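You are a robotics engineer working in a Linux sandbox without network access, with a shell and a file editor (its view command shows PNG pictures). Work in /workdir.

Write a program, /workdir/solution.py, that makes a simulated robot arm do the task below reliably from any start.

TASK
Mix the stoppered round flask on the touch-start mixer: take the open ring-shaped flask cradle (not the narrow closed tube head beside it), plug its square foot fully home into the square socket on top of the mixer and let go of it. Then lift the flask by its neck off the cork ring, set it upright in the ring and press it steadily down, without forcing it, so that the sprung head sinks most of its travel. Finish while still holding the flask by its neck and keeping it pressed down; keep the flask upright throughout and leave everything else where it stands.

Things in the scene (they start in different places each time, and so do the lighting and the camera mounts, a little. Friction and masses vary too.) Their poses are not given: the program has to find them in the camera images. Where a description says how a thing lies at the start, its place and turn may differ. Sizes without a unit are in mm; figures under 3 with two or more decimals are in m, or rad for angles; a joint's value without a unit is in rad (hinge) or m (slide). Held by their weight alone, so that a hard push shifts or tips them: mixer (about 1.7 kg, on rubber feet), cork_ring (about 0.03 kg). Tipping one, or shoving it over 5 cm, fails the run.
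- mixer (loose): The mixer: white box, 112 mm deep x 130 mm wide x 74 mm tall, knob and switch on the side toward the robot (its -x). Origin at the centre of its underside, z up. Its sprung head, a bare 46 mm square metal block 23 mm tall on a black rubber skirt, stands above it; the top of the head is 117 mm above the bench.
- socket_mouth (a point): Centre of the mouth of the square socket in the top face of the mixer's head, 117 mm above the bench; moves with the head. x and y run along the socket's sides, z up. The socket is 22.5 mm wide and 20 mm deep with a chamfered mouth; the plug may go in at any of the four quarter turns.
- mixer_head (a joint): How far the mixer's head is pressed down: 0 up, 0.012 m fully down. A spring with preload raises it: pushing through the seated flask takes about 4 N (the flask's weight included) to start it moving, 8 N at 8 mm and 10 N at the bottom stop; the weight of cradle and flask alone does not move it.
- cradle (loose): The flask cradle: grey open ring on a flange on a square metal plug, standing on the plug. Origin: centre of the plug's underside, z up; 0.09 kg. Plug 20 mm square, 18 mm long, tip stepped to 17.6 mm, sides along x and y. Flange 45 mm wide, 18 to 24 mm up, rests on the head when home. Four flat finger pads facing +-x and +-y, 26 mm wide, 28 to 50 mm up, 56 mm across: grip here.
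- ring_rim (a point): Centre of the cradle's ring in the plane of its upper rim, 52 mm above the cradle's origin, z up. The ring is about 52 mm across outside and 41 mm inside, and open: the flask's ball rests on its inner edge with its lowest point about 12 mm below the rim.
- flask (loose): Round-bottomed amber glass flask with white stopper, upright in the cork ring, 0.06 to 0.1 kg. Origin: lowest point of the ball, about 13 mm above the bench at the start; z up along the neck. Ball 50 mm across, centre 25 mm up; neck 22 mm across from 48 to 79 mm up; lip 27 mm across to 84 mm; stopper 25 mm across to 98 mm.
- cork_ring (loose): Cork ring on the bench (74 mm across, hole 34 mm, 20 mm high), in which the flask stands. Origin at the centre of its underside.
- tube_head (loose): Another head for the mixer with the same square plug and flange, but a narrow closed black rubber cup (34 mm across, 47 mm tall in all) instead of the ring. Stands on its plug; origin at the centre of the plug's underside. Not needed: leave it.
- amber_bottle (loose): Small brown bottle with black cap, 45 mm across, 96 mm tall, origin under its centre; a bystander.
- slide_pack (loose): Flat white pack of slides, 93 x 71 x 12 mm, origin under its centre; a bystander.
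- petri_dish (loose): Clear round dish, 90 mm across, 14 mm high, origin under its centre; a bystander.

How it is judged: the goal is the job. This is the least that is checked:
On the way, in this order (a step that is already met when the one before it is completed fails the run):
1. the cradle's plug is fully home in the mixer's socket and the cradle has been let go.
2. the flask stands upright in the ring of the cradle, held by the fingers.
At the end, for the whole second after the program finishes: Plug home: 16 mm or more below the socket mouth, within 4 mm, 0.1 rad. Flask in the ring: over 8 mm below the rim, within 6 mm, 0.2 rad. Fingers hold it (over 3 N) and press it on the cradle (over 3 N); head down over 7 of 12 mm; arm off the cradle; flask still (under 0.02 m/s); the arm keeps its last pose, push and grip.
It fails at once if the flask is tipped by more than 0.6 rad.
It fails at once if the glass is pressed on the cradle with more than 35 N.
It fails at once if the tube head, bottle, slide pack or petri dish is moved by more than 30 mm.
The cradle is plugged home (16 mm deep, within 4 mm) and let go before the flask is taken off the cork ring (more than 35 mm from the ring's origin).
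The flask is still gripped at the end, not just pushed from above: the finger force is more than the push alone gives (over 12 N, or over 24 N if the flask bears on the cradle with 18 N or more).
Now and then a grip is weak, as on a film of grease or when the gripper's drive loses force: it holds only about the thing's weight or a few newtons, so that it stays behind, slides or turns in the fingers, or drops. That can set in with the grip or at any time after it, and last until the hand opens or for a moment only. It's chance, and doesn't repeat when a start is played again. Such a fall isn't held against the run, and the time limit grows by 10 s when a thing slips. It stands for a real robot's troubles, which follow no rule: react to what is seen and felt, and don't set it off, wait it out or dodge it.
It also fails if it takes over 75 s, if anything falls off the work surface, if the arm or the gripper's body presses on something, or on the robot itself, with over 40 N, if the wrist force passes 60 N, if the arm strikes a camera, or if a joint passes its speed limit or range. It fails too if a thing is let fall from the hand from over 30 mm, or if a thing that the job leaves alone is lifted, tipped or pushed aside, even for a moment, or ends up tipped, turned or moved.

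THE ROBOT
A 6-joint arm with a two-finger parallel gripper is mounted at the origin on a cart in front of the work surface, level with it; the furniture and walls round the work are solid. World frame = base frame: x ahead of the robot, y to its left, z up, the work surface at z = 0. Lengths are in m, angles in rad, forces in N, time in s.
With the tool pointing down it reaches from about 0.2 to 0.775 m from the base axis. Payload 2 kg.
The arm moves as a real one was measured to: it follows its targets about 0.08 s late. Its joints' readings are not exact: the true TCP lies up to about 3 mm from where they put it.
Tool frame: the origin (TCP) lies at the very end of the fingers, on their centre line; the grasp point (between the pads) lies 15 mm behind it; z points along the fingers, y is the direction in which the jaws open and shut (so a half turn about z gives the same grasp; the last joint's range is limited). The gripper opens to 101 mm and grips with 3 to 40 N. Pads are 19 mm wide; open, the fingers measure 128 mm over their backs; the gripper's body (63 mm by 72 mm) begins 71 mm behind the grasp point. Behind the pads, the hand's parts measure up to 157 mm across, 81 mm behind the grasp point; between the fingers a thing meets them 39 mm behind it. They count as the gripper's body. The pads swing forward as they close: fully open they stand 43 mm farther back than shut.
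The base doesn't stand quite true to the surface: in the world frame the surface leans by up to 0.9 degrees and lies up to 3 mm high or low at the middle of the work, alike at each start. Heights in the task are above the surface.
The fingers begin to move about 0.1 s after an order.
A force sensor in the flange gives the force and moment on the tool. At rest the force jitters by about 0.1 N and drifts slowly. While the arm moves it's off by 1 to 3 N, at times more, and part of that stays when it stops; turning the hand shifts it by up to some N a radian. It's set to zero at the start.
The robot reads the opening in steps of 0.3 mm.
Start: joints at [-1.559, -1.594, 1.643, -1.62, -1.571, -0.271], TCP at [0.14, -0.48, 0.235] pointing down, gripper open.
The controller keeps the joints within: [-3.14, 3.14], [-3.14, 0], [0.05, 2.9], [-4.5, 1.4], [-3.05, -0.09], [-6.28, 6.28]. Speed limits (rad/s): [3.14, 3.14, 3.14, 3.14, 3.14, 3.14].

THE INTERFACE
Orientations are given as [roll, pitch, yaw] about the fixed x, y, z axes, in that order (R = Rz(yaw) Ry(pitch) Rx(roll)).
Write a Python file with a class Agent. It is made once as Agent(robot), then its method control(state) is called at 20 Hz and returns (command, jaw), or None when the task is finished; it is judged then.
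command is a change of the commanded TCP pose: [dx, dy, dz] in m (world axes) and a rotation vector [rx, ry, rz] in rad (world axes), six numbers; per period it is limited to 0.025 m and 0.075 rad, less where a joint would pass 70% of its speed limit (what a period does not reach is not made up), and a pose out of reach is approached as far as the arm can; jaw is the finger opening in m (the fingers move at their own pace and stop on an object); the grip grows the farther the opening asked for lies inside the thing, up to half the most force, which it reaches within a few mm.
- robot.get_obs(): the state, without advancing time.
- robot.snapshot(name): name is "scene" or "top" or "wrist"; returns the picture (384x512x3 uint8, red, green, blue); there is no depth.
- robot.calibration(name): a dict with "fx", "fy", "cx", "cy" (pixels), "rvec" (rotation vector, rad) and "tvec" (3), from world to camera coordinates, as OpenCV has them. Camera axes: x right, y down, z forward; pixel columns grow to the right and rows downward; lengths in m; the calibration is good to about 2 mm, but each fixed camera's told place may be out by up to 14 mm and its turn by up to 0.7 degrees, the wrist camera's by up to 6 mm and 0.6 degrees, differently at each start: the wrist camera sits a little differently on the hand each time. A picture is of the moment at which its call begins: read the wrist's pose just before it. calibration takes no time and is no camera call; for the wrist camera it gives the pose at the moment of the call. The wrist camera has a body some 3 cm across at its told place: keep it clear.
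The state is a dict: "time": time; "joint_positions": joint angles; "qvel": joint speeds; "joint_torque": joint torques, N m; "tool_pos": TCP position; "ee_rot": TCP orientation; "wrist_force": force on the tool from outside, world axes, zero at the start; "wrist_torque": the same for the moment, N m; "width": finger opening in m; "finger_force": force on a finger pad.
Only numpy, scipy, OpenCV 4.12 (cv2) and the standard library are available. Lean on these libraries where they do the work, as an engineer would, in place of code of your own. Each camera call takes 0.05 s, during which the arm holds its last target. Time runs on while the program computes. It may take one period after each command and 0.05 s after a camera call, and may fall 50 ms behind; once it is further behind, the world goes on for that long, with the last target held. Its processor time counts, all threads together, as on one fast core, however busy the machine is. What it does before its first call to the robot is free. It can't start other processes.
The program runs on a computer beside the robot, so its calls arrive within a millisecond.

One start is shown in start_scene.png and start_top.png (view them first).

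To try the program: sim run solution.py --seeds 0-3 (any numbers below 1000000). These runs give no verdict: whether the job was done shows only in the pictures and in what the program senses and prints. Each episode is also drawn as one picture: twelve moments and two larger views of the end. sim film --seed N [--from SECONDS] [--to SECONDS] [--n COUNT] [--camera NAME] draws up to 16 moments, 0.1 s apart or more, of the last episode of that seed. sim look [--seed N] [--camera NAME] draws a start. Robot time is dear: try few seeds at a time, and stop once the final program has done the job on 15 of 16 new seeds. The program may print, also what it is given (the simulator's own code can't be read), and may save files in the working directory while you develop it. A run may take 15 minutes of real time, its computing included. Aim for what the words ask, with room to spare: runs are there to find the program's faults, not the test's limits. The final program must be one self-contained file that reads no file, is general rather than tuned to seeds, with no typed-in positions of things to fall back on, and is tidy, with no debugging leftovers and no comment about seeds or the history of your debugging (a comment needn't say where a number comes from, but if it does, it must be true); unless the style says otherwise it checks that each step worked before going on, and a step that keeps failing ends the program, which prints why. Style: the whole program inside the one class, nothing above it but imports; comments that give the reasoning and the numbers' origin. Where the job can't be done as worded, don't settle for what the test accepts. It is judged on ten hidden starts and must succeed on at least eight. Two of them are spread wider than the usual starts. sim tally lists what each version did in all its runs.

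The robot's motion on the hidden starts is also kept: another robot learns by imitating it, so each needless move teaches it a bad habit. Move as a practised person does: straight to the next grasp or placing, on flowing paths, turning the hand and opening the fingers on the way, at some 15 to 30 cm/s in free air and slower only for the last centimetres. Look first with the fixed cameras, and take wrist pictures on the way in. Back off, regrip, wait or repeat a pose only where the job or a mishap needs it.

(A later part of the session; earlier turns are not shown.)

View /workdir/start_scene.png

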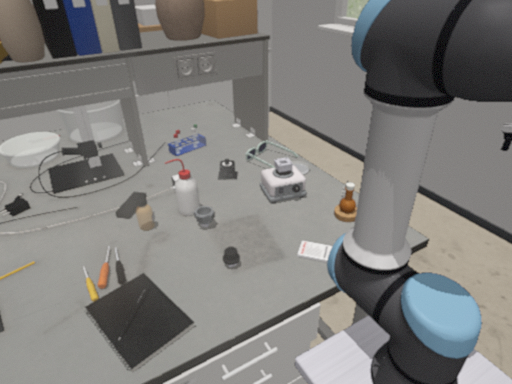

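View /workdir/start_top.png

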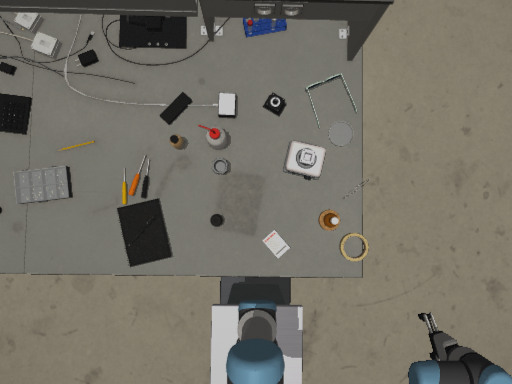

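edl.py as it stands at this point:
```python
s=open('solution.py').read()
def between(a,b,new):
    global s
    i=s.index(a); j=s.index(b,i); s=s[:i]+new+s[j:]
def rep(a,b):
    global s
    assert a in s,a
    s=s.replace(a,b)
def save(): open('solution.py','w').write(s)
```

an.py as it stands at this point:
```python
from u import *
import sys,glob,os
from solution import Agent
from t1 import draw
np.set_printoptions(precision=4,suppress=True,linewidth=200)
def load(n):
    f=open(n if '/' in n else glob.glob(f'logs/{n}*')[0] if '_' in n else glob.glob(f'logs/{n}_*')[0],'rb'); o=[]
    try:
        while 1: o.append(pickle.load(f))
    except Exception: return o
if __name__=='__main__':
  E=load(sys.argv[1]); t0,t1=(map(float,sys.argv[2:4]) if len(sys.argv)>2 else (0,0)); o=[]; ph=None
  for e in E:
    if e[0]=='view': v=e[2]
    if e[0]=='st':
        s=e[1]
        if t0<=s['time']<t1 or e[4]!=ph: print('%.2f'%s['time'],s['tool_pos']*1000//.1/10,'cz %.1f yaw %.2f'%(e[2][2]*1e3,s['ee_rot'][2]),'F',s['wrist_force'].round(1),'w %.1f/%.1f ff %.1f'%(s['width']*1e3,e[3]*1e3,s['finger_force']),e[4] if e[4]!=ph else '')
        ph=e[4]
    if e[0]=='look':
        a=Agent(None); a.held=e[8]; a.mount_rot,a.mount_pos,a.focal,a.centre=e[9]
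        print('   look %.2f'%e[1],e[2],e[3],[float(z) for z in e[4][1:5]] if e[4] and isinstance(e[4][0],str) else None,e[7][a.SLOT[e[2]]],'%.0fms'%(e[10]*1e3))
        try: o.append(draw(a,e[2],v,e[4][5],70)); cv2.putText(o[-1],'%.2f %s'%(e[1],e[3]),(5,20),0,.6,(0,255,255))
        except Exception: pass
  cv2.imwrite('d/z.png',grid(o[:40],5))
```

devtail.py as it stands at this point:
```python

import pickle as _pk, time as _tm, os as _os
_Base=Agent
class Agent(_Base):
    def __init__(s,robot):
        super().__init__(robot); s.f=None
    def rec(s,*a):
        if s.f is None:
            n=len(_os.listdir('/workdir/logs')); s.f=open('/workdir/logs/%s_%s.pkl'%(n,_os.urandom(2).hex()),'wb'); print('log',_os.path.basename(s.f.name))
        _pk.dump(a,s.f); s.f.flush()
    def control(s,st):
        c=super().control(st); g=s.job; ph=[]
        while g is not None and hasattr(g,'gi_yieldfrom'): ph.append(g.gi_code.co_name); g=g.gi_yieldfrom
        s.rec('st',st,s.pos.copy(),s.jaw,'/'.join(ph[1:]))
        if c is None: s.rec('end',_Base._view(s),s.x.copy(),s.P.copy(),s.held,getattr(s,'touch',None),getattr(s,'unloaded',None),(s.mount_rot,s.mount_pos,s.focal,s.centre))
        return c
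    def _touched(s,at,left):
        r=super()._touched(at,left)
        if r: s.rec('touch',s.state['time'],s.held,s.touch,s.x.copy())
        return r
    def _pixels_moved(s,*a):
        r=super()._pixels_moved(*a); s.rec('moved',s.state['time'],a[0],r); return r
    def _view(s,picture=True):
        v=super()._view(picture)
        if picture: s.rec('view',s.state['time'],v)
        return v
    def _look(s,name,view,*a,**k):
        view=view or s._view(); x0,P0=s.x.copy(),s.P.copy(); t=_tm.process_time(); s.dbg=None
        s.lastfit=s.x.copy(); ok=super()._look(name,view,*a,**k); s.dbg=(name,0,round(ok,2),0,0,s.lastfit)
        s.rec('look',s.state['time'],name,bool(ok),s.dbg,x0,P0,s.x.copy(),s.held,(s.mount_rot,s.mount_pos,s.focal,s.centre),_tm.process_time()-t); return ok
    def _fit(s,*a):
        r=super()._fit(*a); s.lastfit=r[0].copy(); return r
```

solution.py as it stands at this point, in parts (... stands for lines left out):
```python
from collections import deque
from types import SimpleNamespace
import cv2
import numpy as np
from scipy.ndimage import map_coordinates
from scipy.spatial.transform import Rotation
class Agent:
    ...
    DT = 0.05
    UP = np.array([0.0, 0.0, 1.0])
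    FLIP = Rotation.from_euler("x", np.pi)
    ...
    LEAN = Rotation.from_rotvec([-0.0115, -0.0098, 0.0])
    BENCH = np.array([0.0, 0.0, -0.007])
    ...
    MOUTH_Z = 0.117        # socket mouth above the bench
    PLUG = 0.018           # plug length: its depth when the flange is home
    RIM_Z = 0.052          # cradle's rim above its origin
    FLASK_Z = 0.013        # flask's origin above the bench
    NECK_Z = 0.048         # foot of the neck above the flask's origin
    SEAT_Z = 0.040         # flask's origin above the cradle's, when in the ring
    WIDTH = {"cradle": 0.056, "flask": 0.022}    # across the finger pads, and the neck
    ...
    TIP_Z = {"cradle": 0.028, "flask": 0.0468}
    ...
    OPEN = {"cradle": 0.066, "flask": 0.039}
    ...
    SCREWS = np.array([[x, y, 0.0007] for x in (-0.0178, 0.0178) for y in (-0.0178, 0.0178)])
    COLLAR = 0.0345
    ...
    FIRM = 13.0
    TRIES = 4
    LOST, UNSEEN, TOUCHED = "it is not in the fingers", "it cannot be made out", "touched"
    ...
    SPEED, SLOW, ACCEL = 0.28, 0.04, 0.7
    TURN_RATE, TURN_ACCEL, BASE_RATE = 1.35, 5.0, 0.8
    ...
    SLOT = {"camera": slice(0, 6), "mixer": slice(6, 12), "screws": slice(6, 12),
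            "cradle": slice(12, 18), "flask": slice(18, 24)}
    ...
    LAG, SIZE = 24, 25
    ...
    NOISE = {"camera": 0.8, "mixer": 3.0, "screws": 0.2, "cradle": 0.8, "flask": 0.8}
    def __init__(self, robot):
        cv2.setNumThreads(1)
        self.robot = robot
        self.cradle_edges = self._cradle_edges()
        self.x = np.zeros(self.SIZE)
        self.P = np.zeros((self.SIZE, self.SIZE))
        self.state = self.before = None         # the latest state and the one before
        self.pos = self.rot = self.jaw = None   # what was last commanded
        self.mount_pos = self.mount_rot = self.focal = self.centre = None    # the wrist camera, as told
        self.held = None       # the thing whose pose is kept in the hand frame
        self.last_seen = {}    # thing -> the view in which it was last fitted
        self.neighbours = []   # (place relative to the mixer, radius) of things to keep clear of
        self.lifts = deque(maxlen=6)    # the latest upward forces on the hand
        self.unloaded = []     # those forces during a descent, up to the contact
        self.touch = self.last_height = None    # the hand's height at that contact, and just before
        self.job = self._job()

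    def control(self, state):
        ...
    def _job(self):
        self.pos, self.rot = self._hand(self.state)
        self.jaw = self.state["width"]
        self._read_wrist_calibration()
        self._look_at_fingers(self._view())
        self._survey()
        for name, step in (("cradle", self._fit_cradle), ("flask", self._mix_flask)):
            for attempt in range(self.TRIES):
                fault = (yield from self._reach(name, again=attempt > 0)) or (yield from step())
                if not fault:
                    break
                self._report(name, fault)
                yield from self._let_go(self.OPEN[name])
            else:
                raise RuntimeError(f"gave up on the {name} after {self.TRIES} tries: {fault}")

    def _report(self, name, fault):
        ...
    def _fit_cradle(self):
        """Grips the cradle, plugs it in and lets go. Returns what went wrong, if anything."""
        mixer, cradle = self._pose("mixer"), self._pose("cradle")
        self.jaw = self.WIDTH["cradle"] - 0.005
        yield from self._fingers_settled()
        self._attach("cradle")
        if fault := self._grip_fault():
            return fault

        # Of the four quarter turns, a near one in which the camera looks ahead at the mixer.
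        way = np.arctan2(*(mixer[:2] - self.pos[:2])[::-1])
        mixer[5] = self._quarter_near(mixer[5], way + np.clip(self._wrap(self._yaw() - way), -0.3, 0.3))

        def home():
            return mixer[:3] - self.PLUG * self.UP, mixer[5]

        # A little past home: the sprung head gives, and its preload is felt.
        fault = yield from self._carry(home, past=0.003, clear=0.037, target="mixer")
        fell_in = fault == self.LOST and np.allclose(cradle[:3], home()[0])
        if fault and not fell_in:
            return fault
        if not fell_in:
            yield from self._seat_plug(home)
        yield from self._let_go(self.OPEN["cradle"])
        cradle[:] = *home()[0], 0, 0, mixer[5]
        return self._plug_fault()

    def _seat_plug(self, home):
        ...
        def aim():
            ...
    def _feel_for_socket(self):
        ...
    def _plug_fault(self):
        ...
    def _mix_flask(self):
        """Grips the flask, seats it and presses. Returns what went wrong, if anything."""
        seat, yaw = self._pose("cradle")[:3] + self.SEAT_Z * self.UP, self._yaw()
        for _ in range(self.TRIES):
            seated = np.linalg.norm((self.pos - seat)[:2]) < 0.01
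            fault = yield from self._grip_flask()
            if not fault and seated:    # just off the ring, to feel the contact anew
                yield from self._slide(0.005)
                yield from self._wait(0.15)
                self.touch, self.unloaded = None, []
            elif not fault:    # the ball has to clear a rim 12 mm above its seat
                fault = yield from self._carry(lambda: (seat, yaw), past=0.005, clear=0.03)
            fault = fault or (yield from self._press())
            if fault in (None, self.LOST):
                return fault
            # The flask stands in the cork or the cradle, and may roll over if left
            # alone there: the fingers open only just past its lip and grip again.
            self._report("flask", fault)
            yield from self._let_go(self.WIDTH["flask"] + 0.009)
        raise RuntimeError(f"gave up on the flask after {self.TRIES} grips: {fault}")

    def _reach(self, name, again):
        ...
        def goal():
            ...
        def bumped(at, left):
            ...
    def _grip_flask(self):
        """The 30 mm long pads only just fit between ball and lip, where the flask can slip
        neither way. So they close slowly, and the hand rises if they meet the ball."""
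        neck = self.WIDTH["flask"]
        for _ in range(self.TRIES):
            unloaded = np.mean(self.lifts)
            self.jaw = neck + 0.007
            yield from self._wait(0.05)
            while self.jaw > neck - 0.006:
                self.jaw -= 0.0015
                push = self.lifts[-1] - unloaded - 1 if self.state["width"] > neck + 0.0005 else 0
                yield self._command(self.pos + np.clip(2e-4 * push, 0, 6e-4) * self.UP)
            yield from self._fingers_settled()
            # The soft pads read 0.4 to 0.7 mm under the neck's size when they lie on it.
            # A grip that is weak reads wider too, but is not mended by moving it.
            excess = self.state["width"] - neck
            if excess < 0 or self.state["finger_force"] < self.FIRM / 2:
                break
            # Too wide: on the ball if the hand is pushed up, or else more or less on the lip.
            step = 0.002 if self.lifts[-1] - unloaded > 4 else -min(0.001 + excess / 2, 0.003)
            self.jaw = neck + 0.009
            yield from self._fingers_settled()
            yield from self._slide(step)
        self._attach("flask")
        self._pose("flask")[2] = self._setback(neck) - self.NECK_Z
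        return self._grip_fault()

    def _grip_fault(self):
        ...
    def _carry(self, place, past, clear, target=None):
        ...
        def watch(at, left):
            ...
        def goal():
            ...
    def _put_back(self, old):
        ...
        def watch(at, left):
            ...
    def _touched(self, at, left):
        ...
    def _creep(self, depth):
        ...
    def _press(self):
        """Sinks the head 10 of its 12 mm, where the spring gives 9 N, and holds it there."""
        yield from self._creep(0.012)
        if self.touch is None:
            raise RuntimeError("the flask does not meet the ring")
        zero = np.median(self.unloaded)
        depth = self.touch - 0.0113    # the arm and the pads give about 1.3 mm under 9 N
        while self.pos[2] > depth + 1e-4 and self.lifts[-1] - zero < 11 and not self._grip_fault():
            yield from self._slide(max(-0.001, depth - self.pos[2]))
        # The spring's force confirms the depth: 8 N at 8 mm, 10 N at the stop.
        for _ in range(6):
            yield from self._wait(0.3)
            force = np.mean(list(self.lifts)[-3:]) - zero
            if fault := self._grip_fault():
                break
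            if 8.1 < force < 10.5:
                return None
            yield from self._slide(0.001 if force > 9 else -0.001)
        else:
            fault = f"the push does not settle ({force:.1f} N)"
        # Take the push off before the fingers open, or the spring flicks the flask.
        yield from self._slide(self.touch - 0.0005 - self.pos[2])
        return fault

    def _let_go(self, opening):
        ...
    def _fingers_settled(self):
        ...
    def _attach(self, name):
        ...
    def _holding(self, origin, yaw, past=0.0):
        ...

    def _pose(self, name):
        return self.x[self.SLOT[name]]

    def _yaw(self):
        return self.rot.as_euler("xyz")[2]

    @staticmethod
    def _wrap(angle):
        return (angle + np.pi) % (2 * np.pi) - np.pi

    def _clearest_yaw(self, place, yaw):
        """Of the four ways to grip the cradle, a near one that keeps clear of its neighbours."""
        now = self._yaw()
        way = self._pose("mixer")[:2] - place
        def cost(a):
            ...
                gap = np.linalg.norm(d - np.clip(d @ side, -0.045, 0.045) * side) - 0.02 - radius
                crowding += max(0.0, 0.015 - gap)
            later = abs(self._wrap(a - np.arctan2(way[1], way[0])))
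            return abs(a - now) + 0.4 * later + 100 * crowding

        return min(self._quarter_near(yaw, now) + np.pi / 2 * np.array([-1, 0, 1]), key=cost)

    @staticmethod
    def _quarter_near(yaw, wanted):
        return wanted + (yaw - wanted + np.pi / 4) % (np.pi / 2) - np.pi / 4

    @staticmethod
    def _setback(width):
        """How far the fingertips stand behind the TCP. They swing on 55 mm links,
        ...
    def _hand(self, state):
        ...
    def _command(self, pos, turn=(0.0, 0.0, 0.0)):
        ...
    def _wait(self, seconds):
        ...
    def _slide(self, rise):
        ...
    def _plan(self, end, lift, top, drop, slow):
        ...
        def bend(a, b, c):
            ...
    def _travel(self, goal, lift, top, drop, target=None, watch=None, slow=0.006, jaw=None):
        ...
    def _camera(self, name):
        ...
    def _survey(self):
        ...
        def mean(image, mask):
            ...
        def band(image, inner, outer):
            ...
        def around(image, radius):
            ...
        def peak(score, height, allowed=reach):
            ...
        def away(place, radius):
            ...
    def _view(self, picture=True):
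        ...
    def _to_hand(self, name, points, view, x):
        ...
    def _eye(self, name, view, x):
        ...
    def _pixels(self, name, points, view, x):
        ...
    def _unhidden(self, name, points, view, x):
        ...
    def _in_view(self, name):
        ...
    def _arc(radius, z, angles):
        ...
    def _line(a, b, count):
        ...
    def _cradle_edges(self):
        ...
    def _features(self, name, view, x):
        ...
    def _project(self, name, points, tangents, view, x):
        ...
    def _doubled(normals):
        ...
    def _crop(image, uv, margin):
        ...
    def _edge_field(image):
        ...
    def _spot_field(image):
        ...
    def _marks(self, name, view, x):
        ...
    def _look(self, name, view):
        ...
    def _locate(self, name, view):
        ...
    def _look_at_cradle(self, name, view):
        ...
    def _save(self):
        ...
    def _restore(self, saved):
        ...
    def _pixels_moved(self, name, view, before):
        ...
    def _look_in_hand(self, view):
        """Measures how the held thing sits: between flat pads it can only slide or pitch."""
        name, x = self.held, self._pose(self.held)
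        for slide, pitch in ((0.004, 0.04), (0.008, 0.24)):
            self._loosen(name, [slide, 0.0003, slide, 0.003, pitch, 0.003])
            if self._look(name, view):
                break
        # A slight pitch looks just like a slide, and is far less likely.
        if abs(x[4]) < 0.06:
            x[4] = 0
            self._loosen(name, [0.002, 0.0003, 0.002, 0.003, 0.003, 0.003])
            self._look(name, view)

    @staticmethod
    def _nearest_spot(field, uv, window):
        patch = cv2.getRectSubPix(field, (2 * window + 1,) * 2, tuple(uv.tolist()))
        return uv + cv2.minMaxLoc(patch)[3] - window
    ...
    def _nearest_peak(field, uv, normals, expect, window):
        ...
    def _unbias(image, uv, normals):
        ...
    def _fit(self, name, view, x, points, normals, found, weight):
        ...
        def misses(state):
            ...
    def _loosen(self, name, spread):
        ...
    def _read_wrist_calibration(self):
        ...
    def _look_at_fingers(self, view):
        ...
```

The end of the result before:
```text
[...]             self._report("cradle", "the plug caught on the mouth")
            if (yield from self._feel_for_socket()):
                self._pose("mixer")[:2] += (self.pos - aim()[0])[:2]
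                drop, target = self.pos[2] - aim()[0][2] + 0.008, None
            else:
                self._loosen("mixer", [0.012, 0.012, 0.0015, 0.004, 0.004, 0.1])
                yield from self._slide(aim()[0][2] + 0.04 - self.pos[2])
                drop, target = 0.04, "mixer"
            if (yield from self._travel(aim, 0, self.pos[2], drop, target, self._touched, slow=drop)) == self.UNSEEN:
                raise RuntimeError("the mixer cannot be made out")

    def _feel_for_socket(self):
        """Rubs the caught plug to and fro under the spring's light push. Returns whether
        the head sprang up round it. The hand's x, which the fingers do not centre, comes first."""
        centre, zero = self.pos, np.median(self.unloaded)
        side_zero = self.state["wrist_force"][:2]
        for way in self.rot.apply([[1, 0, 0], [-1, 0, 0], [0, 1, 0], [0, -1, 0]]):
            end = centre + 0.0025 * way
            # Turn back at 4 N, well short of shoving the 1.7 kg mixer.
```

```bash
cd /workdir && cat > e2.py <<'E'
from edl import *
rep('deque(maxlen=6)','deque(maxlen=3)')
rep('''            unloaded = np.mean(self.lifts)
            self.jaw = neck + 0.007
            yield from self._wait(0.05)
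''','''            self.jaw = neck + 0.007
            yield from self._wait(0.05)
            unloaded = np.mean(self.lifts)
''')
rep('np.mean(list(self.lifts)[-3:])','np.mean(self.lifts)')
rep('''        fell_in = fault == self.LOST and np.allclose(cradle[:3], home()[0])
        if fault and not fell_in:
            return fault
        if not fell_in:
            yield from self._seat_plug(home)
''','''        if not fault:
            yield from self._seat_plug(home)
        elif fault != self.LOST or not np.allclose(cradle[:3], home()[0]):    # unless it dropped into the socket
            return fault
''')
save()
E
python3 e2.py
cat > inj.py <<'E'
_Dev=Agent
class Agent(_Dev):
    PLAN=@@
    def __init__(s,r):
        super().__init__(r); s.todo=list(s.PLAN); s.mode=None; s.t0=None; s.z0=None
    def control(s,st):
        st=dict(st)
        if s.mode=='stay':
            up=st['tool_pos'][2]-s.z0>0.024
            st['width'],st['finger_force']=(0.051,0.) if up else (0.0557,20.)
        c=super().control(st)
        if c is None: return c
        g=s.job; ph=[]
        while g is not None and hasattr(g,'gi_yieldfrom'): ph.append(g.gi_code.co_name); g=g.gi_yieldfrom
        if '_carry' in ph: s.t0=s.t0 or st['time']
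        else: s.t0=None
        if s.todo and s.t0 and not s.mode and s.todo[0][0]==s.held and st['time']-s.t0>=s.todo[0][1]:
            s.mode=s.todo.pop(0)[2]; s.z0=st['tool_pos'][2]; print('inject',s.mode,round(st['time'],2))
        if s.mode and s.jaw>s.WIDTH.get(s.held,0): s.mode=None
        if s.mode=='stay': return c[0],0.058
        if isinstance(s.mode,float): return c[0],s.mode
        return c
E
run(){ sed "s/@@/$2/" inj.py > i.py; cat solution.py devtail.py i.py > dev.py; sim run dev.py --seeds $1 | grep -v "drawn\|printed" | sed 's/(forces.*limit)//' | tee d/last.txt; python3 sm.py $(grep -o 'log [0-9]*_[0-9a-f]*' d/last.txt | cut -c5-); }
declare -f run > runi.sh
run 21 "[('cradle',0,'stay'),('flask',0.5,0.0217)]"; run 22 "[('cradle',0.6,0.0557),('flask',1.4,0.0217)]"
```

```text
seed 21: ran (18.85 s)
  peaks : {'wrist_N': 8.45, 'joint_speed': 0.37}
    log 32_f947.pkl
    inject stay 4.2
    4.5 s, cradle: it slid in the fingers
    inject 0.0217 11.7
    13.6 s, flask: the grip is weak
1 run
32_f947: T 17.5 looks 39 fail [] ming c 0.42 m 0.73 s 1.00 f 0.50 lag 1.5 moved c0.7
     touch cradle -1.7 touch flask +1.6 | grip 1.30s rise 0.9 w 21.6 ff 15.8 peakF 3.8 | end F 9.1 ff 16.3 w 21.6 sunk 10.5 vis 11.7 (0.61)
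seed 22: ran (16.6 s)
  peaks : {'wrist_N': 8.2, 'joint_speed': 0.46}
    log 33_0db2.pkl
    inject 0.0557 4.4
    inject 0.0217 11.15
    12.8 s, flask: the grip is weak
1 run
33_0db2: T 15.2 looks 32 fail [] ming c 0.40 m 0.61 s 1.00 f 0.86 lag 0.4 moved c0.3
     touch cradle -0.2 touch flask -0.3 touch flask -0.1 | grip 1.35s rise 127.3 w 21.3 ff 15.4 peakF 4.7 | end F 9.2 ff 16.1 w 21.3 sunk 10.5 vis 10.9 (0.66)
```

```bash
cd /workdir && python3 an.py 32 4 6.2 | cut -c1-160 | sed -n 8,90p; python3 an.py 32 11.6 14.3 | grep -A70 '^11.6' | cut -c1-160; python3 an.py 33 4.3 5 | grep '^4\.'
```

```text
4.00 [478.  133.9  16.4] cz 19.5 yaw -0.59 F [-0.4  0.7  0.8] w 65.9/51.0 ff 0.0 _fit_cradle/_fingers_settled
4.05 [478.  133.9  15.8] cz 19.5 yaw -0.59 F [-0.7  0.8  0.6] w 65.9/51.0 ff 0.0 
4.10 [478.1 133.9  15.6] cz 19.5 yaw -0.59 F [-0.3  0.7  0.5] w 65.9/51.0 ff 0.0 
4.15 [478.1 133.9  15.6] cz 19.5 yaw -0.59 F [-0.2  0.9  0.3] w 61.1/51.0 ff 0.0 
4.20 [478.2 133.9  15.7] cz 21.3 yaw -0.59 F [-1.4 -0.2  8.9] w 55.7/51.0 ff 17.9 _fit_cradle/_carry/_travel
4.25 [478.2 134.   15.9] cz 24.8 yaw -0.59 F [-0.4  0.6 -0.4] w 55.7/51.0 ff 20.0 
4.30 [477.9 134.   16.8] cz 30.0 yaw -0.59 F [-0.3  0.1 -1.3] w 55.7/51.0 ff 20.0 
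4.35 [477.8 134.   19.4] cz 37.0 yaw -0.59 F [-0.5  1.1 -0.3] w 55.7/51.0 ff 20.0 
   look 4.40 cradle True [0.0, 0.79, 0.0, 0.0] [-0.001   0.0001 -0.0287 -0.0002  0.0153  0.0005] 84ms
   look 4.40 cradle True [0.0, 0.81, 0.0, 0.0] [-0.0002  0.0001 -0.0284 -0.0002  0.0014  0.0009] 43ms
4.40 [477.8 134.   23.7] cz 38.8 yaw -0.59 F [-0.9 -0.  -1.2] w 55.7/51.0 ff 20.0 
   look 4.50 cradle True [0.0, 0.81, 0.0, 0.0] [-0.0003 -0.0002 -0.0364  0.0011  0.0019  0.001 ] 80ms
   look 4.50 cradle True [0.0, 0.81, 0.0, 0.0] [-0.0004 -0.0002 -0.0366  0.0013  0.0005  0.001 ] 40ms
4.50 [478.3 134.2  32.5] cz 38.8 yaw -0.59 F [0.5 0.1 0.4] w 55.7/66.0 ff 20.0 _let_go/_fingers_settled
4.60 [478.1 134.2  34.8] cz 38.8 yaw -0.59 F [-0.5  1.  -0. ] w 57.9/66.0 ff 0.0 
4.65 [478.  134.2  34.9] cz 38.8 yaw -0.59 F [-0.7  0.8 -0.2] w 57.9/66.0 ff 0.0 
4.70 [478.  134.2  34.9] cz 38.8 yaw -0.59 F [-0.7  0.9 -0.1] w 63.0/66.0 ff 0.0 
   look 4.75 cradle True [0.0, 0.78, 0.0, 0.0] [ 0.4778  0.1339 -0.0007 -0.0027  0.0062 -0.5879] 153ms
   look 4.75 cradle True [0.0, 0.42, 0.0, 0.0] [0.4788 0.1338 0.001  0.0157 0.0116 0.1427] 171ms
4.75 [478.  134.2  34.9] cz 37.3 yaw -0.59 F [-0.5  0.9 -0.3] w 65.9/66.0 ff 0.0 _reach/_travel
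4.85 [478.  134.2  34.8] cz 33.9 yaw -0.59 F [-0.2  0.7  0.1] w 65.9/66.0 ff 0.0 
4.90 [477.9 134.2  33.9] cz 28.6 yaw -0.59 F [-0.4  1.4  0.7] w 65.9/66.0 ff 0.0 
4.95 [477.8 134.2  31.3] cz 24.6 yaw -0.59 F [-0.3  1.2  1.5] w 65.9/66.0 ff 0.0 
5.00 [477.7 134.2  27.3] cz 22.5 yaw -0.59 F [-0.3  0.4  1.1] w 65.9/66.0 ff 0.0 
5.05 [477.5 134.1  23. ] cz 20.5 yaw -0.59 F [-0.3  1.2  0. ] w 65.9/66.0 ff 0.0 
5.10 [477.3 134.1  19.9] cz 18.8 yaw -0.59 F [0.1 1.2 0.3] w 65.9/66.0 ff 0.0 
5.15 [477.4 134.1  17.7] cz 18.1 yaw -0.59 F [0.1 1.4 0.6] w 65.9/66.0 ff 0.0 
5.20 [477.5 134.1  15.9] cz 17.7 yaw -0.59 F [-0.3  0.5 -0. ] w 65.9/66.0 ff 0.0 
5.25 [477.4 134.1  14.7] cz 17.7 yaw -0.59 F [-0.5  0.9  0.3] w 65.9/51.0 ff 0.0 _fit_cradle/_fingers_settled
5.30 [477.4 134.   14. ] cz 17.7 yaw -0.59 F [-0.3  0.8  0.3] w 65.9/51.0 ff 0.0 
5.35 [477.4 134.   13.8] cz 17.7 yaw -0.59 F [-0.3  0.5  0.5] w 65.9/51.0 ff 0.0 
5.40 [477.5 134.   13.7] cz 17.7 yaw -0.59 F [-0.6  0.9  0.3] w 61.1/51.0 ff 0.0 
5.45 [477.6 134.1  13.8] cz 19.4 yaw -0.59 F [-1.3  1.   8.2] w 55.7/51.0 ff 18.3 _fit_cradle/_carry/_travel
5.50 [477.6 134.1  14. ] cz 22.9 yaw -0.59 F [-0.6  1.  -1.4] w 55.7/51.0 ff 21.0 
5.55 [477.3 134.1  14.9] cz 28.2 yaw -0.59 F [-0.8  0.8 -1.6] w 55.7/51.0 ff 21.0 
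5.60 [477.1 134.1  17.4] cz 35.2 yaw -0.59 F [-0.2  0.4 -2.3] w 55.7/51.0 ff 21.0 
   look 5.65 cradle True [0.0, 0.82, 0.0, 0.0] [-0.001   0.0001 -0.0191 -0.0002  0.0224  0.0004] 82ms
   look 5.65 cradle True [0.0, 0.8, 0.0, 0.0] [ 0.0004  0.0001 -0.0184 -0.      0.0018  0.0007] 44ms
5.65 [477.1 134.2  21.7] cz 43.9 yaw -0.59 F [-0.5  1.4 -2.1] w 55.7/51.0 ff 21.2 
5.75 [477.5 134.3  31. ] cz 54.4 yaw -0.59 F [ 0.5  0.6 -3.2] w 55.7/51.0 ff 21.2 
5.80 [476.9 134.3  36.5] cz 66.7 yaw -0.59 F [ 0.3 -0.3 -3.1] w 55.7/51.0 ff 21.2 
5.85 [476.8 134.4  45.4] cz 80.7 yaw -0.59 F [ 0.3 -0.4 -2.6] w 55.7/51.0 ff 21.2 
5.90 [476.8 134.5  56.6] cz 94.6 yaw -0.59 F [-0.6 -0.3 -3.3] w 55.7/51.0 ff 21.2 
5.95 [476.9 134.6  69.6] cz 108.5 yaw -0.59 F [-1.4  0.5 -0.7] w 55.7/51.0 ff 21.2 
6.00 [477.3 134.3  83.4] cz 122.1 yaw -0.58 F [-1.3  0.6 -1.4] w 55.7/51.0 ff 21.2 
6.05 [478.2 133.4  97.4] cz 135.2 yaw -0.56 F [-2.3  0.2 -1.7] w 55.7/51.0 ff 21.2 
6.10 [479.7 131.6 111.2] cz 147.5 yaw -0.53 F [-1.8  2.2  0.1] w 55.7/51.0 ff 21.2 
   look 6.15 cradle True [0.0, 0.81, 0.0, 0.0] [-0.0009  0.0001 -0.019  -0.      0.021   0.0009] 94ms
   look 6.15 cradle True [0.0, 0.79, 0.0, 0.0] [ 0.0005  0.0001 -0.0183 -0.0001  0.0015  0.001 ] 44ms
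6.15 [482.2 128.7 124.6] cz 158.3 yaw -0.50 F [-2.1  2.4 -0.2] w 55.7/51.0 ff 21.2 
   look 6.55 mixer True [0.0, 0.73, 0.0, 0.0] [ 0.5887  0.0098  0.1179  0.0002  0.0001 -0.4175] 119ms
   look 6.55 screws True [0.0, 1.0, 0.0, 0.0] [ 0.5887  0.0096  0.1171  0.0002 -0.0003 -0.4136] 44ms
   look 6.80 mixer True [0.0, 0.81, 0.0, 0.0] [ 0.5888  0.0095  0.1172  0.0002 -0.0005 -0.4136] 44ms
   look 6.80 screws True [0.0, 1.0, 0.0, 0.0] [ 0.5889  0.0095  0.1176 -0.0001 -0.0001 -0.4152] 28ms
   look 7.05 cradle True [0.0, 0.8, 0.0, 0.0] [-0.0013  0.0001 -0.0196 -0.0001  0.0222  0.0008] 76ms
   look 7.05 cradle True [0.0, 0.76, 0.0, 0.0] [ 0.0001  0.0001 -0.019  -0.0001  0.0013  0.0005] 42ms
   look 7.05 mixer True [0.0, 0.92, 0.0, 0.0] [ 0.5892  0.0093  0.1176 -0.0002 -0.0004 -0.4151] 39ms
   look 7.05 screws True [0.0, 1.0, 0.0, 0.0] [ 0.5893  0.0093  0.1176 -0.0005 -0.0003 -0.4153] 24ms
8.00 [588.   10.6 115.1] cz 115.6 yaw -0.42 F [-1.1  0.8  3. ] w 55.7/66.0 ff 22.4 _fit_cradle/_let_go/_fingers_settled
   look 8.20 cradle True [0.0, 0.79, 0.0, 0.0] [ 0.5891  0.0094  0.0991 -0.0021  0.0098 -0.4147] 79ms
8.20 [587.9  10.6 114.2] cz 117.3 yaw -0.42 F [-0.9  0.9  0.6] w 65.6/66.0 ff 0.0 _reach/_travel
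   look 9.05 flask True [0.0, 0.95, 0.0, 0.0] [ 0.4654 -0.2496  0.0132 -0.0001  0.0025 -0.0055] 46ms
   look 9.50 flask True [0.0, 0.94, 0.0, 0.0] [ 0.4659 -0.2488  0.013  -0.0002  0.0043  0.0212] 40ms
   look 9.75 flask True [0.0, 0.9, 0.0, 0.0] [ 0.4661 -0.2483  0.0129  0.0004  0.005  -0.0141] 44ms
   look 10.00 flask True [0.0, 0.93, 0.0, 0.0] [ 0.4661 -0.2484  0.0129  0.0007  0.0051 -0.0487] 35ms
10.55 [ 465.3 -247.6   59.4] cz 57.9 yaw -0.42 F [-0.2  0.4  0.3] w 38.9/29.0 ff 0.0 _mix_flask/_grip_flask/_wait
10.60 [ 465.4 -247.6   58.6] cz 57.9 yaw -0.42 F [-0.2  0.6 -0. ] w 38.9/27.5 ff 0.0 _mix_flask/_grip_flask
11.05 [ 465.5 -247.8   58.8] cz 58.3 yaw -0.42 F [-0.9  0.7  2. ] w 21.3/15.5 ff 15.3 _mix_flask/_grip_flask/_fingers_settled
11.20 [ 465.5 -247.8   58.8] cz 60.1 yaw -0.42 F [-0.7  0.6  1.8] w 21.3/15.5 ff 15.3 _mix_flask/_carry/_travel
   look 11.40 flask True [0.0, 0.95, 0.0, 0.0] [ 0.0002  0.0001 -0.0451 -0.0004  0.0146  0.    ] 36ms
   look 11.40 flask True [0.0, 0.93, 0.0, 0.0] [ 0.0003  0.0001 -0.0467 -0.0008  0.0023  0.    ] 40ms
   look 11.90 flask True [0.0, 0.93, 0.0, 0.0] [ 0.0006  0.0001 -0.0445 -0.0006  0.0155  0.    ] 37ms
   look 11.90 flask True [0.0, 0.82, 0.0, 0.0] [ 0.001   0.0001 -0.0457 -0.0003  0.0023  0.    ] 31ms
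   look 12.15 flask True [0.0, 1.0, 0.0, 0.0] [ 0.0006  0.0001 -0.045  -0.0006  0.0126  0.    ] 36ms
   look 12.15 flask True [0.0, 0.95, 0.0, 0.0] [ 0.0008  0.0001 -0.0461 -0.0005  0.0021  0.    ] 36ms
12.15 [ 478.1 -215.3  206. ] cz 207.3 yaw -0.41 F [-0.2  1.9  0.5] w 21.9/15.5 ff 5.9 _mix_flask/_carry/_put_back/_travel
13.50 [ 464.4 -247.3   60.9] cz 59.5 yaw -0.42 F [-0.3  0.4 -1. ] w 21.9/15.5 ff 5.9 _mix_flask/_carry/_put_back/_creep/_slide
13.60 [ 464.5 -247.4   60. ] cz 58.8 yaw -0.42 F [0.1 0.2 0.1] w 21.9/31.0 ff 5.9 _mix_flask/_let_go/_fingers_settled
13.80 [ 464.5 -247.4   59.1] cz 58.8 yaw -0.42 F [0.1 0.4 0.4] w 31.0/29.0 ff 0.0 _mix_flask/_grip_flask/_wait
13.85 [ 464.5 -247.4   59.1] cz 58.8 yaw -0.42 F [0.1 0.4 0.4] w 31.0/27.5 ff 0.0 _mix_flask/_grip_flask
14.30 [ 464.6 -247.5   59.3] cz 58.8 yaw -0.42 F [-0.4  0.9  2.6] w 21.6/15.5 ff 15.8 _mix_flask/_grip_flask/_fingers_settled
14.45 [ 464.6 -247.5   59.3] cz 60.5 yaw -0.42 F [-0.4  1.   2.2] w 21.6/15.5 ff 15.8 _mix_flask/_carry/_travel
   look 14.65 flask True [0.0, 0.96, 0.0, 0.0] [ 0.0007  0.     -0.0458 -0.0002  0.0384  0.    ] 52ms
11.60 [ 464.8 -247.1   90.3] cz 121.3 yaw -0.42 F [-1.2  2.1 -1.5] w 21.3/15.5 ff 15.2 
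11.65 [ 464.8 -247.   101.5] cz 135.4 yaw -0.42 F [-0.5  1.4 -3.2] w 21.3/15.5 ff 15.2 
11.70 [ 464.9 -246.8  114.5] cz 149.3 yaw -0.42 F [ 0.8  0.7 -2.3] w 21.3/15.5 ff 15.2 
11.75 [ 465.1 -246.1  128.4] cz 162.9 yaw -0.42 F [-0.6  1.1 -1.5] w 21.3/15.5 ff 15.2 
11.80 [ 465.6 -244.5  142.4] cz 176.0 yaw -0.42 F [-1.2 -0.9  0.3] w 21.3/15.5 ff 15.2 
11.85 [ 466.7 -241.7  156.2] cz 188.3 yaw -0.42 F [-0.9  0.  -0.7] w 21.6/15.5 ff 9.0 
   look 11.90 flask True [0.0, 0.93, 0.0, 0.0] [ 0.0006  0.0001 -0.0445 -0.0006  0.0155  0.    ] 37ms
   look 11.90 flask True [0.0, 0.82, 0.0, 0.0] [ 0.001   0.0001 -0.0457 -0.0003  0.0023  0.    ] 31ms
11.90 [ 468.4 -237.7  169.5] cz 199.2 yaw -0.42 F [-1.2 -0.1 -2. ] w 21.9/15.5 ff 5.9 
12.00 [ 472.2 -229.7  188.1] cz 205.3 yaw -0.42 F [-1.3 -0.6 -1.6] w 21.9/15.5 ff 5.9 
12.05 [ 473.8 -224.5  194.7] cz 207.5 yaw -0.42 F [-1.   1.   0.1] w 21.9/15.5 ff 5.9 
12.10 [ 476.4 -219.   201.7] cz 207.3 yaw -0.42 F [-0.1  1.2  1.7] w 21.9/15.5 ff 5.9 
   look 12.15 flask True [0.0, 1.0, 0.0, 0.0] [ 0.0006  0.0001 -0.045  -0.0006  0.0126  0.    ] 36ms
   look 12.15 flask True [0.0, 0.95, 0.0, 0.0] [ 0.0008  0.0001 -0.0461 -0.0005  0.0021  0.    ] 36ms
12.15 [ 478.1 -215.3  206. ] cz 207.3 yaw -0.41 F [-0.2  1.9  0.5] w 21.9/15.5 ff 5.9 _mix_flask/_carry/_put_back/_travel
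12.25 [ 478.5 -213.4  207.5] cz 207.3 yaw -0.41 F [-0.3  1.3 -0.7] w 21.9/15.5 ff 5.9 
12.30 [ 478.  -214.3  207.5] cz 207.3 yaw -0.41 F [ 0.2  1.3 -1.1] w 21.9/15.5 ff 5.9 
12.35 [ 476.9 -216.6  207.5] cz 207.3 yaw -0.41 F [-0.2  1.6 -0.7] w 21.9/15.5 ff 5.9 
12.40 [ 475.  -220.5  207.5] cz 205.9 yaw -0.41 F [ 0.4  1.7 -0.9] w 21.9/15.5 ff 5.9 
12.45 [ 472.5 -225.8  207.4] cz 201.0 yaw -0.41 F [-0.3  0.1 -0.2] w 21.9/15.5 ff 5.9 
12.50 [ 470.2 -230.9  206.4] cz 193.6 yaw -0.42 F [-1.3 -0.   0.9] w 21.9/15.5 ff 5.9 
12.55 [ 468.4 -235.2  203.2] cz 184.0 yaw -0.42 F [-0.6  0.7  1.1] w 21.9/15.5 ff 5.9 
12.60 [ 467.  -238.6  197.2] cz 172.5 yaw -0.42 F [-0.7  0.1  0.7] w 21.9/15.5 ff 5.9 
12.65 [ 465.9 -241.2  188.8] cz 159.2 yaw -0.42 F [-1.3 -0.8 -0. ] w 21.9/15.5 ff 5.9 
12.70 [ 465.1 -243.2  178.3] cz 145.2 yaw -0.42 F [-1.1  1.6 -0.2] w 21.9/15.5 ff 5.9 
12.75 [ 464.5 -244.7  166. ] cz 131.2 yaw -0.42 F [-0.5  0.9  0.3] w 21.9/15.5 ff 5.9 
12.80 [ 464.2 -245.7  152.5] cz 117.2 yaw -0.42 F [-0.6  1.6 -0.4] w 21.9/15.5 ff 5.9 
12.85 [ 464.  -246.4  138.6] cz 105.0 yaw -0.42 F [0.5 0.7 0.8] w 21.9/15.5 ff 5.9 
12.90 [ 464.  -246.7  124.7] cz 94.4 yaw -0.42 F [ 0.7  0.2 -1.1] w 21.9/15.5 ff 5.9 
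12.95 [ 464.  -246.8  111.7] cz 85.7 yaw -0.42 F [-1.4  1.2 -0.1] w 21.9/15.5 ff 5.9 
13.00 [ 464.  -246.8  100.3] cz 78.6 yaw -0.42 F [-0.9  0.  -0.7] w 21.9/15.5 ff 5.9 
13.05 [ 464.  -246.9   90.6] cz 73.4 yaw -0.42 F [-1.1  0.3 -1.4] w 21.9/15.5 ff 5.9 
13.10 [ 464.  -247.    82.7] cz 69.9 yaw -0.42 F [-0.8  1.1 -1.7] w 21.9/15.5 ff 5.9 
13.15 [ 464.1 -247.    76.5] cz 67.9 yaw -0.42 F [-0.4  0.9 -1.2] w 21.9/15.5 ff 5.9 
13.20 [ 464.1 -247.    72.1] cz 65.9 yaw -0.42 F [-0.3  0.2 -0.8] w 21.9/15.5 ff 5.9 
13.25 [ 464.2 -247.1   69.3] cz 63.9 yaw -0.42 F [-1.2  0.7 -0.4] w 21.9/15.5 ff 5.9 
13.30 [ 464.3 -247.2   67.1] cz 61.9 yaw -0.42 F [-0.6  0.7 -0.2] w 21.9/15.5 ff 5.9 
13.35 [ 464.4 -247.3   65.1] cz 60.9 yaw -0.42 F [ 0.1  0.7 -0.5] w 21.9/15.5 ff 5.9 
13.40 [ 464.4 -247.3   63.3] cz 60.2 yaw -0.42 F [ 0.2  1.3 -0.3] w 21.9/15.5 ff 5.9 
13.45 [ 464.4 -247.3   61.8] cz 60.2 yaw -0.42 F [-0.4  1.1 -0.5] w 21.9/15.5 ff 5.9 
13.50 [ 464.4 -247.3   60.9] cz 59.5 yaw -0.42 F [-0.3  0.4 -1. ] w 21.9/15.5 ff 5.9 _mix_flask/_carry/_put_back/_creep/_slide
13.55 [ 464.4 -247.3   60.5] cz 58.8 yaw -0.42 F [-0.4  0.1 -0.2] w 21.9/15.5 ff 5.9 
13.60 [ 464.5 -247.4   60. ] cz 58.8 yaw -0.42 F [0.1 0.2 0.1] w 21.9/31.0 ff 5.9 _mix_flask/_let_go/_fingers_settled
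13.65 [ 464.5 -247.4   59.5] cz 58.8 yaw -0.42 F [0.7 0.5 1.2] w 21.9/31.0 ff 6.1 
13.70 [ 464.6 -247.5   59.3] cz 58.8 yaw -0.42 F [0.6 0.3 1.5] w 21.9/31.0 ff 6.2 
13.75 [ 464.5 -247.4   59.2] cz 58.8 yaw -0.42 F [0.  0.6 0. ] w 27.0/31.0 ff 0.0 
13.80 [ 464.5 -247.4   59.1] cz 58.8 yaw -0.42 F [0.1 0.4 0.4] w 31.0/29.0 ff 0.0 _mix_flask/_grip_flask/_wait
13.85 [ 464.5 -247.4   59.1] cz 58.8 yaw -0.42 F [0.1 0.4 0.4] w 31.0/27.5 ff 0.0 _mix_flask/_grip_flask
13.90 [ 464.5 -247.4   59.1] cz 58.8 yaw -0.42 F [0.1 0.4 0.2] w 31.0/26.0 ff 0.0 
13.95 [ 464.5 -247.4   59.1] cz 58.8 yaw -0.42 F [-0.2  0.6  0.1] w 29.0/24.5 ff 0.0 
14.00 [ 464.5 -247.4   59.1] cz 58.8 yaw -0.42 F [-0.2  0.4  0.3] w 27.5/23.0 ff 0.0 
14.05 [ 464.5 -247.4   59.1] cz 58.8 yaw -0.42 F [-0.1  0.4  0.6] w 26.1/21.5 ff 0.0 
14.10 [ 464.5 -247.4   59.1] cz 58.8 yaw -0.42 F [0.  0.2 0.4] w 24.4/20.0 ff 0.0 
14.15 [ 464.5 -247.4   59.2] cz 58.8 yaw -0.42 F [0.1 0.3 0.9] w 23.0/18.5 ff 0.8 
14.20 [ 464.6 -247.5   59.2] cz 58.8 yaw -0.42 F [-0.1  0.8  2.2] w 21.9/17.0 ff 5.6 
14.25 [ 464.6 -247.5   59.3] cz 58.8 yaw -0.42 F [-0.1  0.7  2.4] w 21.6/15.5 ff 15.8 
14.30 [ 464.6 -247.5   59.3] cz 58.8 yaw -0.42 F [-0.4  0.9  2.6] w 21.6/15.5 ff 15.8 _mix_flask/_grip_flask/_fingers_settled
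14.45 [ 464.6 -247.5   59.3] cz 60.5 yaw -0.42 F [-0.4  1.   2.2] w 21.6/15.5 ff 15.8 _mix_flask/_carry/_travel
   look 14.65 flask True [0.0, 0.96, 0.0, 0.0] [ 0.0007  0.     -0.0458 -0.0002  0.0384  0.    ] 52ms
   look 14.65 flask True [0.0, 0.5, 0.0, 0.0] [ 0.0037  0.0001 -0.047  -0.0003  0.0014  0.    ] 40ms
   look 15.15 flask True [0.0, 0.88, 0.0, 0.0] [ 0.001   0.0001 -0.045  -0.0003  0.04    0.    ] 36ms
   look 15.15 flask True [0.0, 0.58, 0.0, 0.0] [ 0.002   0.0001 -0.044  -0.0002  0.0001  0.    ] 36ms
16.80 [585.7  12.1 183.1] cz 180.4 yaw -0.42 F [-1.2  0.6  5. ] w 21.6/15.5 ff 16.0 _mix_flask/_press/_slide
17.20 [586.   12.  174.2] cz 174.1 yaw -0.42 F [-1.7  0.8  8.9] w 21.6/15.5 ff 16.3 _mix_flask/_press/_wait
17.50 [586.   12.  173.4] cz 174.1 yaw -0.42 F [-1.5  0.7  8.8] w 21.6/15.5 ff 16.3 
4.30 [475.7  75.   85.8] cz 124.3 yaw -1.70 F [-1.4  0.9 -1.4] w 55.7/51.0 ff 18.2 
4.35 [477.4  74.5 100. ] cz 137.3 yaw -1.68 F [-0.2 -0.3 -0.8] w 55.7/51.0 ff 18.2 
4.40 [480.3  73.4 114.1] cz 149.1 yaw -1.65 F [-2.1  1.  -1.6] w 55.7/51.0 ff 18.2 
4.45 [484.8  71.6 127.5] cz 159.1 yaw -1.61 F [-2.3  2.1 -1.4] w 55.7/51.0 ff 18.2 
4.55 [494.2  68.  145.5] cz 167.1 yaw -1.54 F [-1.6  1.5 -2. ] w 55.9/51.0 ff 8.1 
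4.60 [499.4  65.8 152. ] cz 173.0 yaw -1.51 F [-2.3  1.5 -1.8] w 55.9/51.0 ff 6.8 
4.70 [513.3  60.3 163.9] cz 176.7 yaw -1.46 F [-1.8  0.6 -1.2] w 55.9/51.0 ff 6.7 
4.80 [525.   55.5 170.1] cz 178.8 yaw -1.44 F [-3.5  2.3 -0.7] w 55.9/51.0 ff 6.7 
4.85 [533.7  52.4 172.8] cz 179.7 yaw -1.43 F [-2.1  2.1  0.1] w 55.9/51.0 ff 6.7 
4.90 [546.6  47.7 175.7] cz 179.6 yaw -1.42 F [-1.2  1.5 -0.3] w 55.9/51.0 ff 6.7 
4.95 [560.5  42.4 177.4] cz 179.2 yaw -1.42 F [-0.5  0.7 -0.7] w 55.9/51.0 ff 6.7
```

```bash
cd /workdir && cat > e3.py <<'E'
from edl import *
between('''        for slide, pitch in ((0.004''','''    @staticmethod
    def _nearest_spot''','''        for slide, pitch in ((0.004, 0.04), (0.008, 0.24)):
            self._loosen(name, [slide, 0.0003, slide, 0.003, pitch, 0.003])
            if share := self._look(name, view):
                break
        # A slight pitch looks much like a slide, and is far less likely: it
        # is believed only if the upright thing fits the picture clearly worse.
        if abs(x[4]) < 0.06:
            pitched = self._save()
            x[4] = 0
            self._loosen(name, [0.002, 0.0003, 0.002, 0.003, 0.003, 0.003])
            if self._look(name, view) < share - 0.25:
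                self._restore(pitched)

''')
save()
E
python3 e3.py
python3 - <<'E'
s=open('/workdir/inj.py').read()
s=s.replace("""        if s.mode=='stay': return""","""        if s.mode=='drop':
            s.n=getattr(s,'n',0)+1
            if s.n<4: return c[0],0.060
            s.mode=None; s.n=0
        if s.mode=='stay': return""")
open('/workdir/inj.py','w').write(s)
E
. ./runi.sh; run 23 "[('cradle',0.1,'drop')]"; run 24 "[('cradle',0.7,'drop')]"
```

```text
seed 23: ran (16.0 s)
  peaks : {'wrist_N': 8.37, 'joint_speed': 0.29}
    log 34_a517.pkl
    inject drop 4.65
    5.0 s, cradle: it slid in the fingers
1 run
34_a517: T 14.7 looks 35 fail [(4.8, 'cradle'), (5.0, 'cradle')] ming c 0.39 m 0.71 s 1.00 f 0.80 lag 2.1 moved c0.2
     touch cradle -0.7 touch flask -0.1 | grip 0.70s rise 1.0 w 21.3 ff 14.3 peakF 5.8 | end F 9.6 ff 16.8 w 21.3 sunk 10.6 vis 10.8 (0.75)
seed 24: ran (23.22 s, 0.17 s of it while the program computed)
  peaks : {'wrist_N': 7.73, 'joint_speed': 0.45}
    log 35_5975.pkl
    inject drop 5.0
    5.7 s, cradle: it is not in the fingers
    10.2 s, cradle: the plug caught on the mouth
    14.1 s, cradle: the plug caught on the mouth
    18.0 s, cradle: the plug caught on the mouth
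    Stopped at 21.9 s: the plug will not go into the socket
1 run
35_5975: T 21.9 looks 62 fail [(5.2, 'cradle'), (5.2, 'cradle'), (5.2, 'cradle'), (5.5, 'cradle'), (5.5, 'cradle'), (5.5, 'cradle'), (8.2, 'cradle'), (8.2, 'cradle'), (8.2, 'cradle'), (8.8, 'cradle'), (8.8, 'cradle'), (8.8, 'cradle'), (9.8, 'cradle'), (9.8, 'cradle'), (9.8, 'cradle'), (13.4, 'cradle'), (13.4, 'cradle'), (13.4, 'cradle'), (17.3, 'cradle'), (17.3, 'cradle'), (17.3, 'cradle'), (21.2, 'cradle'), (21.2, 'cradle'), (21.2, 'cradle')] ming c 0.40 m 0.67 s 1.00 f 9.00 lag 2.4 moved 
     touch cradle +15.5 touch cradle +14.7 touch cradle +14.8 touch cradle +14.9 FEEL
```

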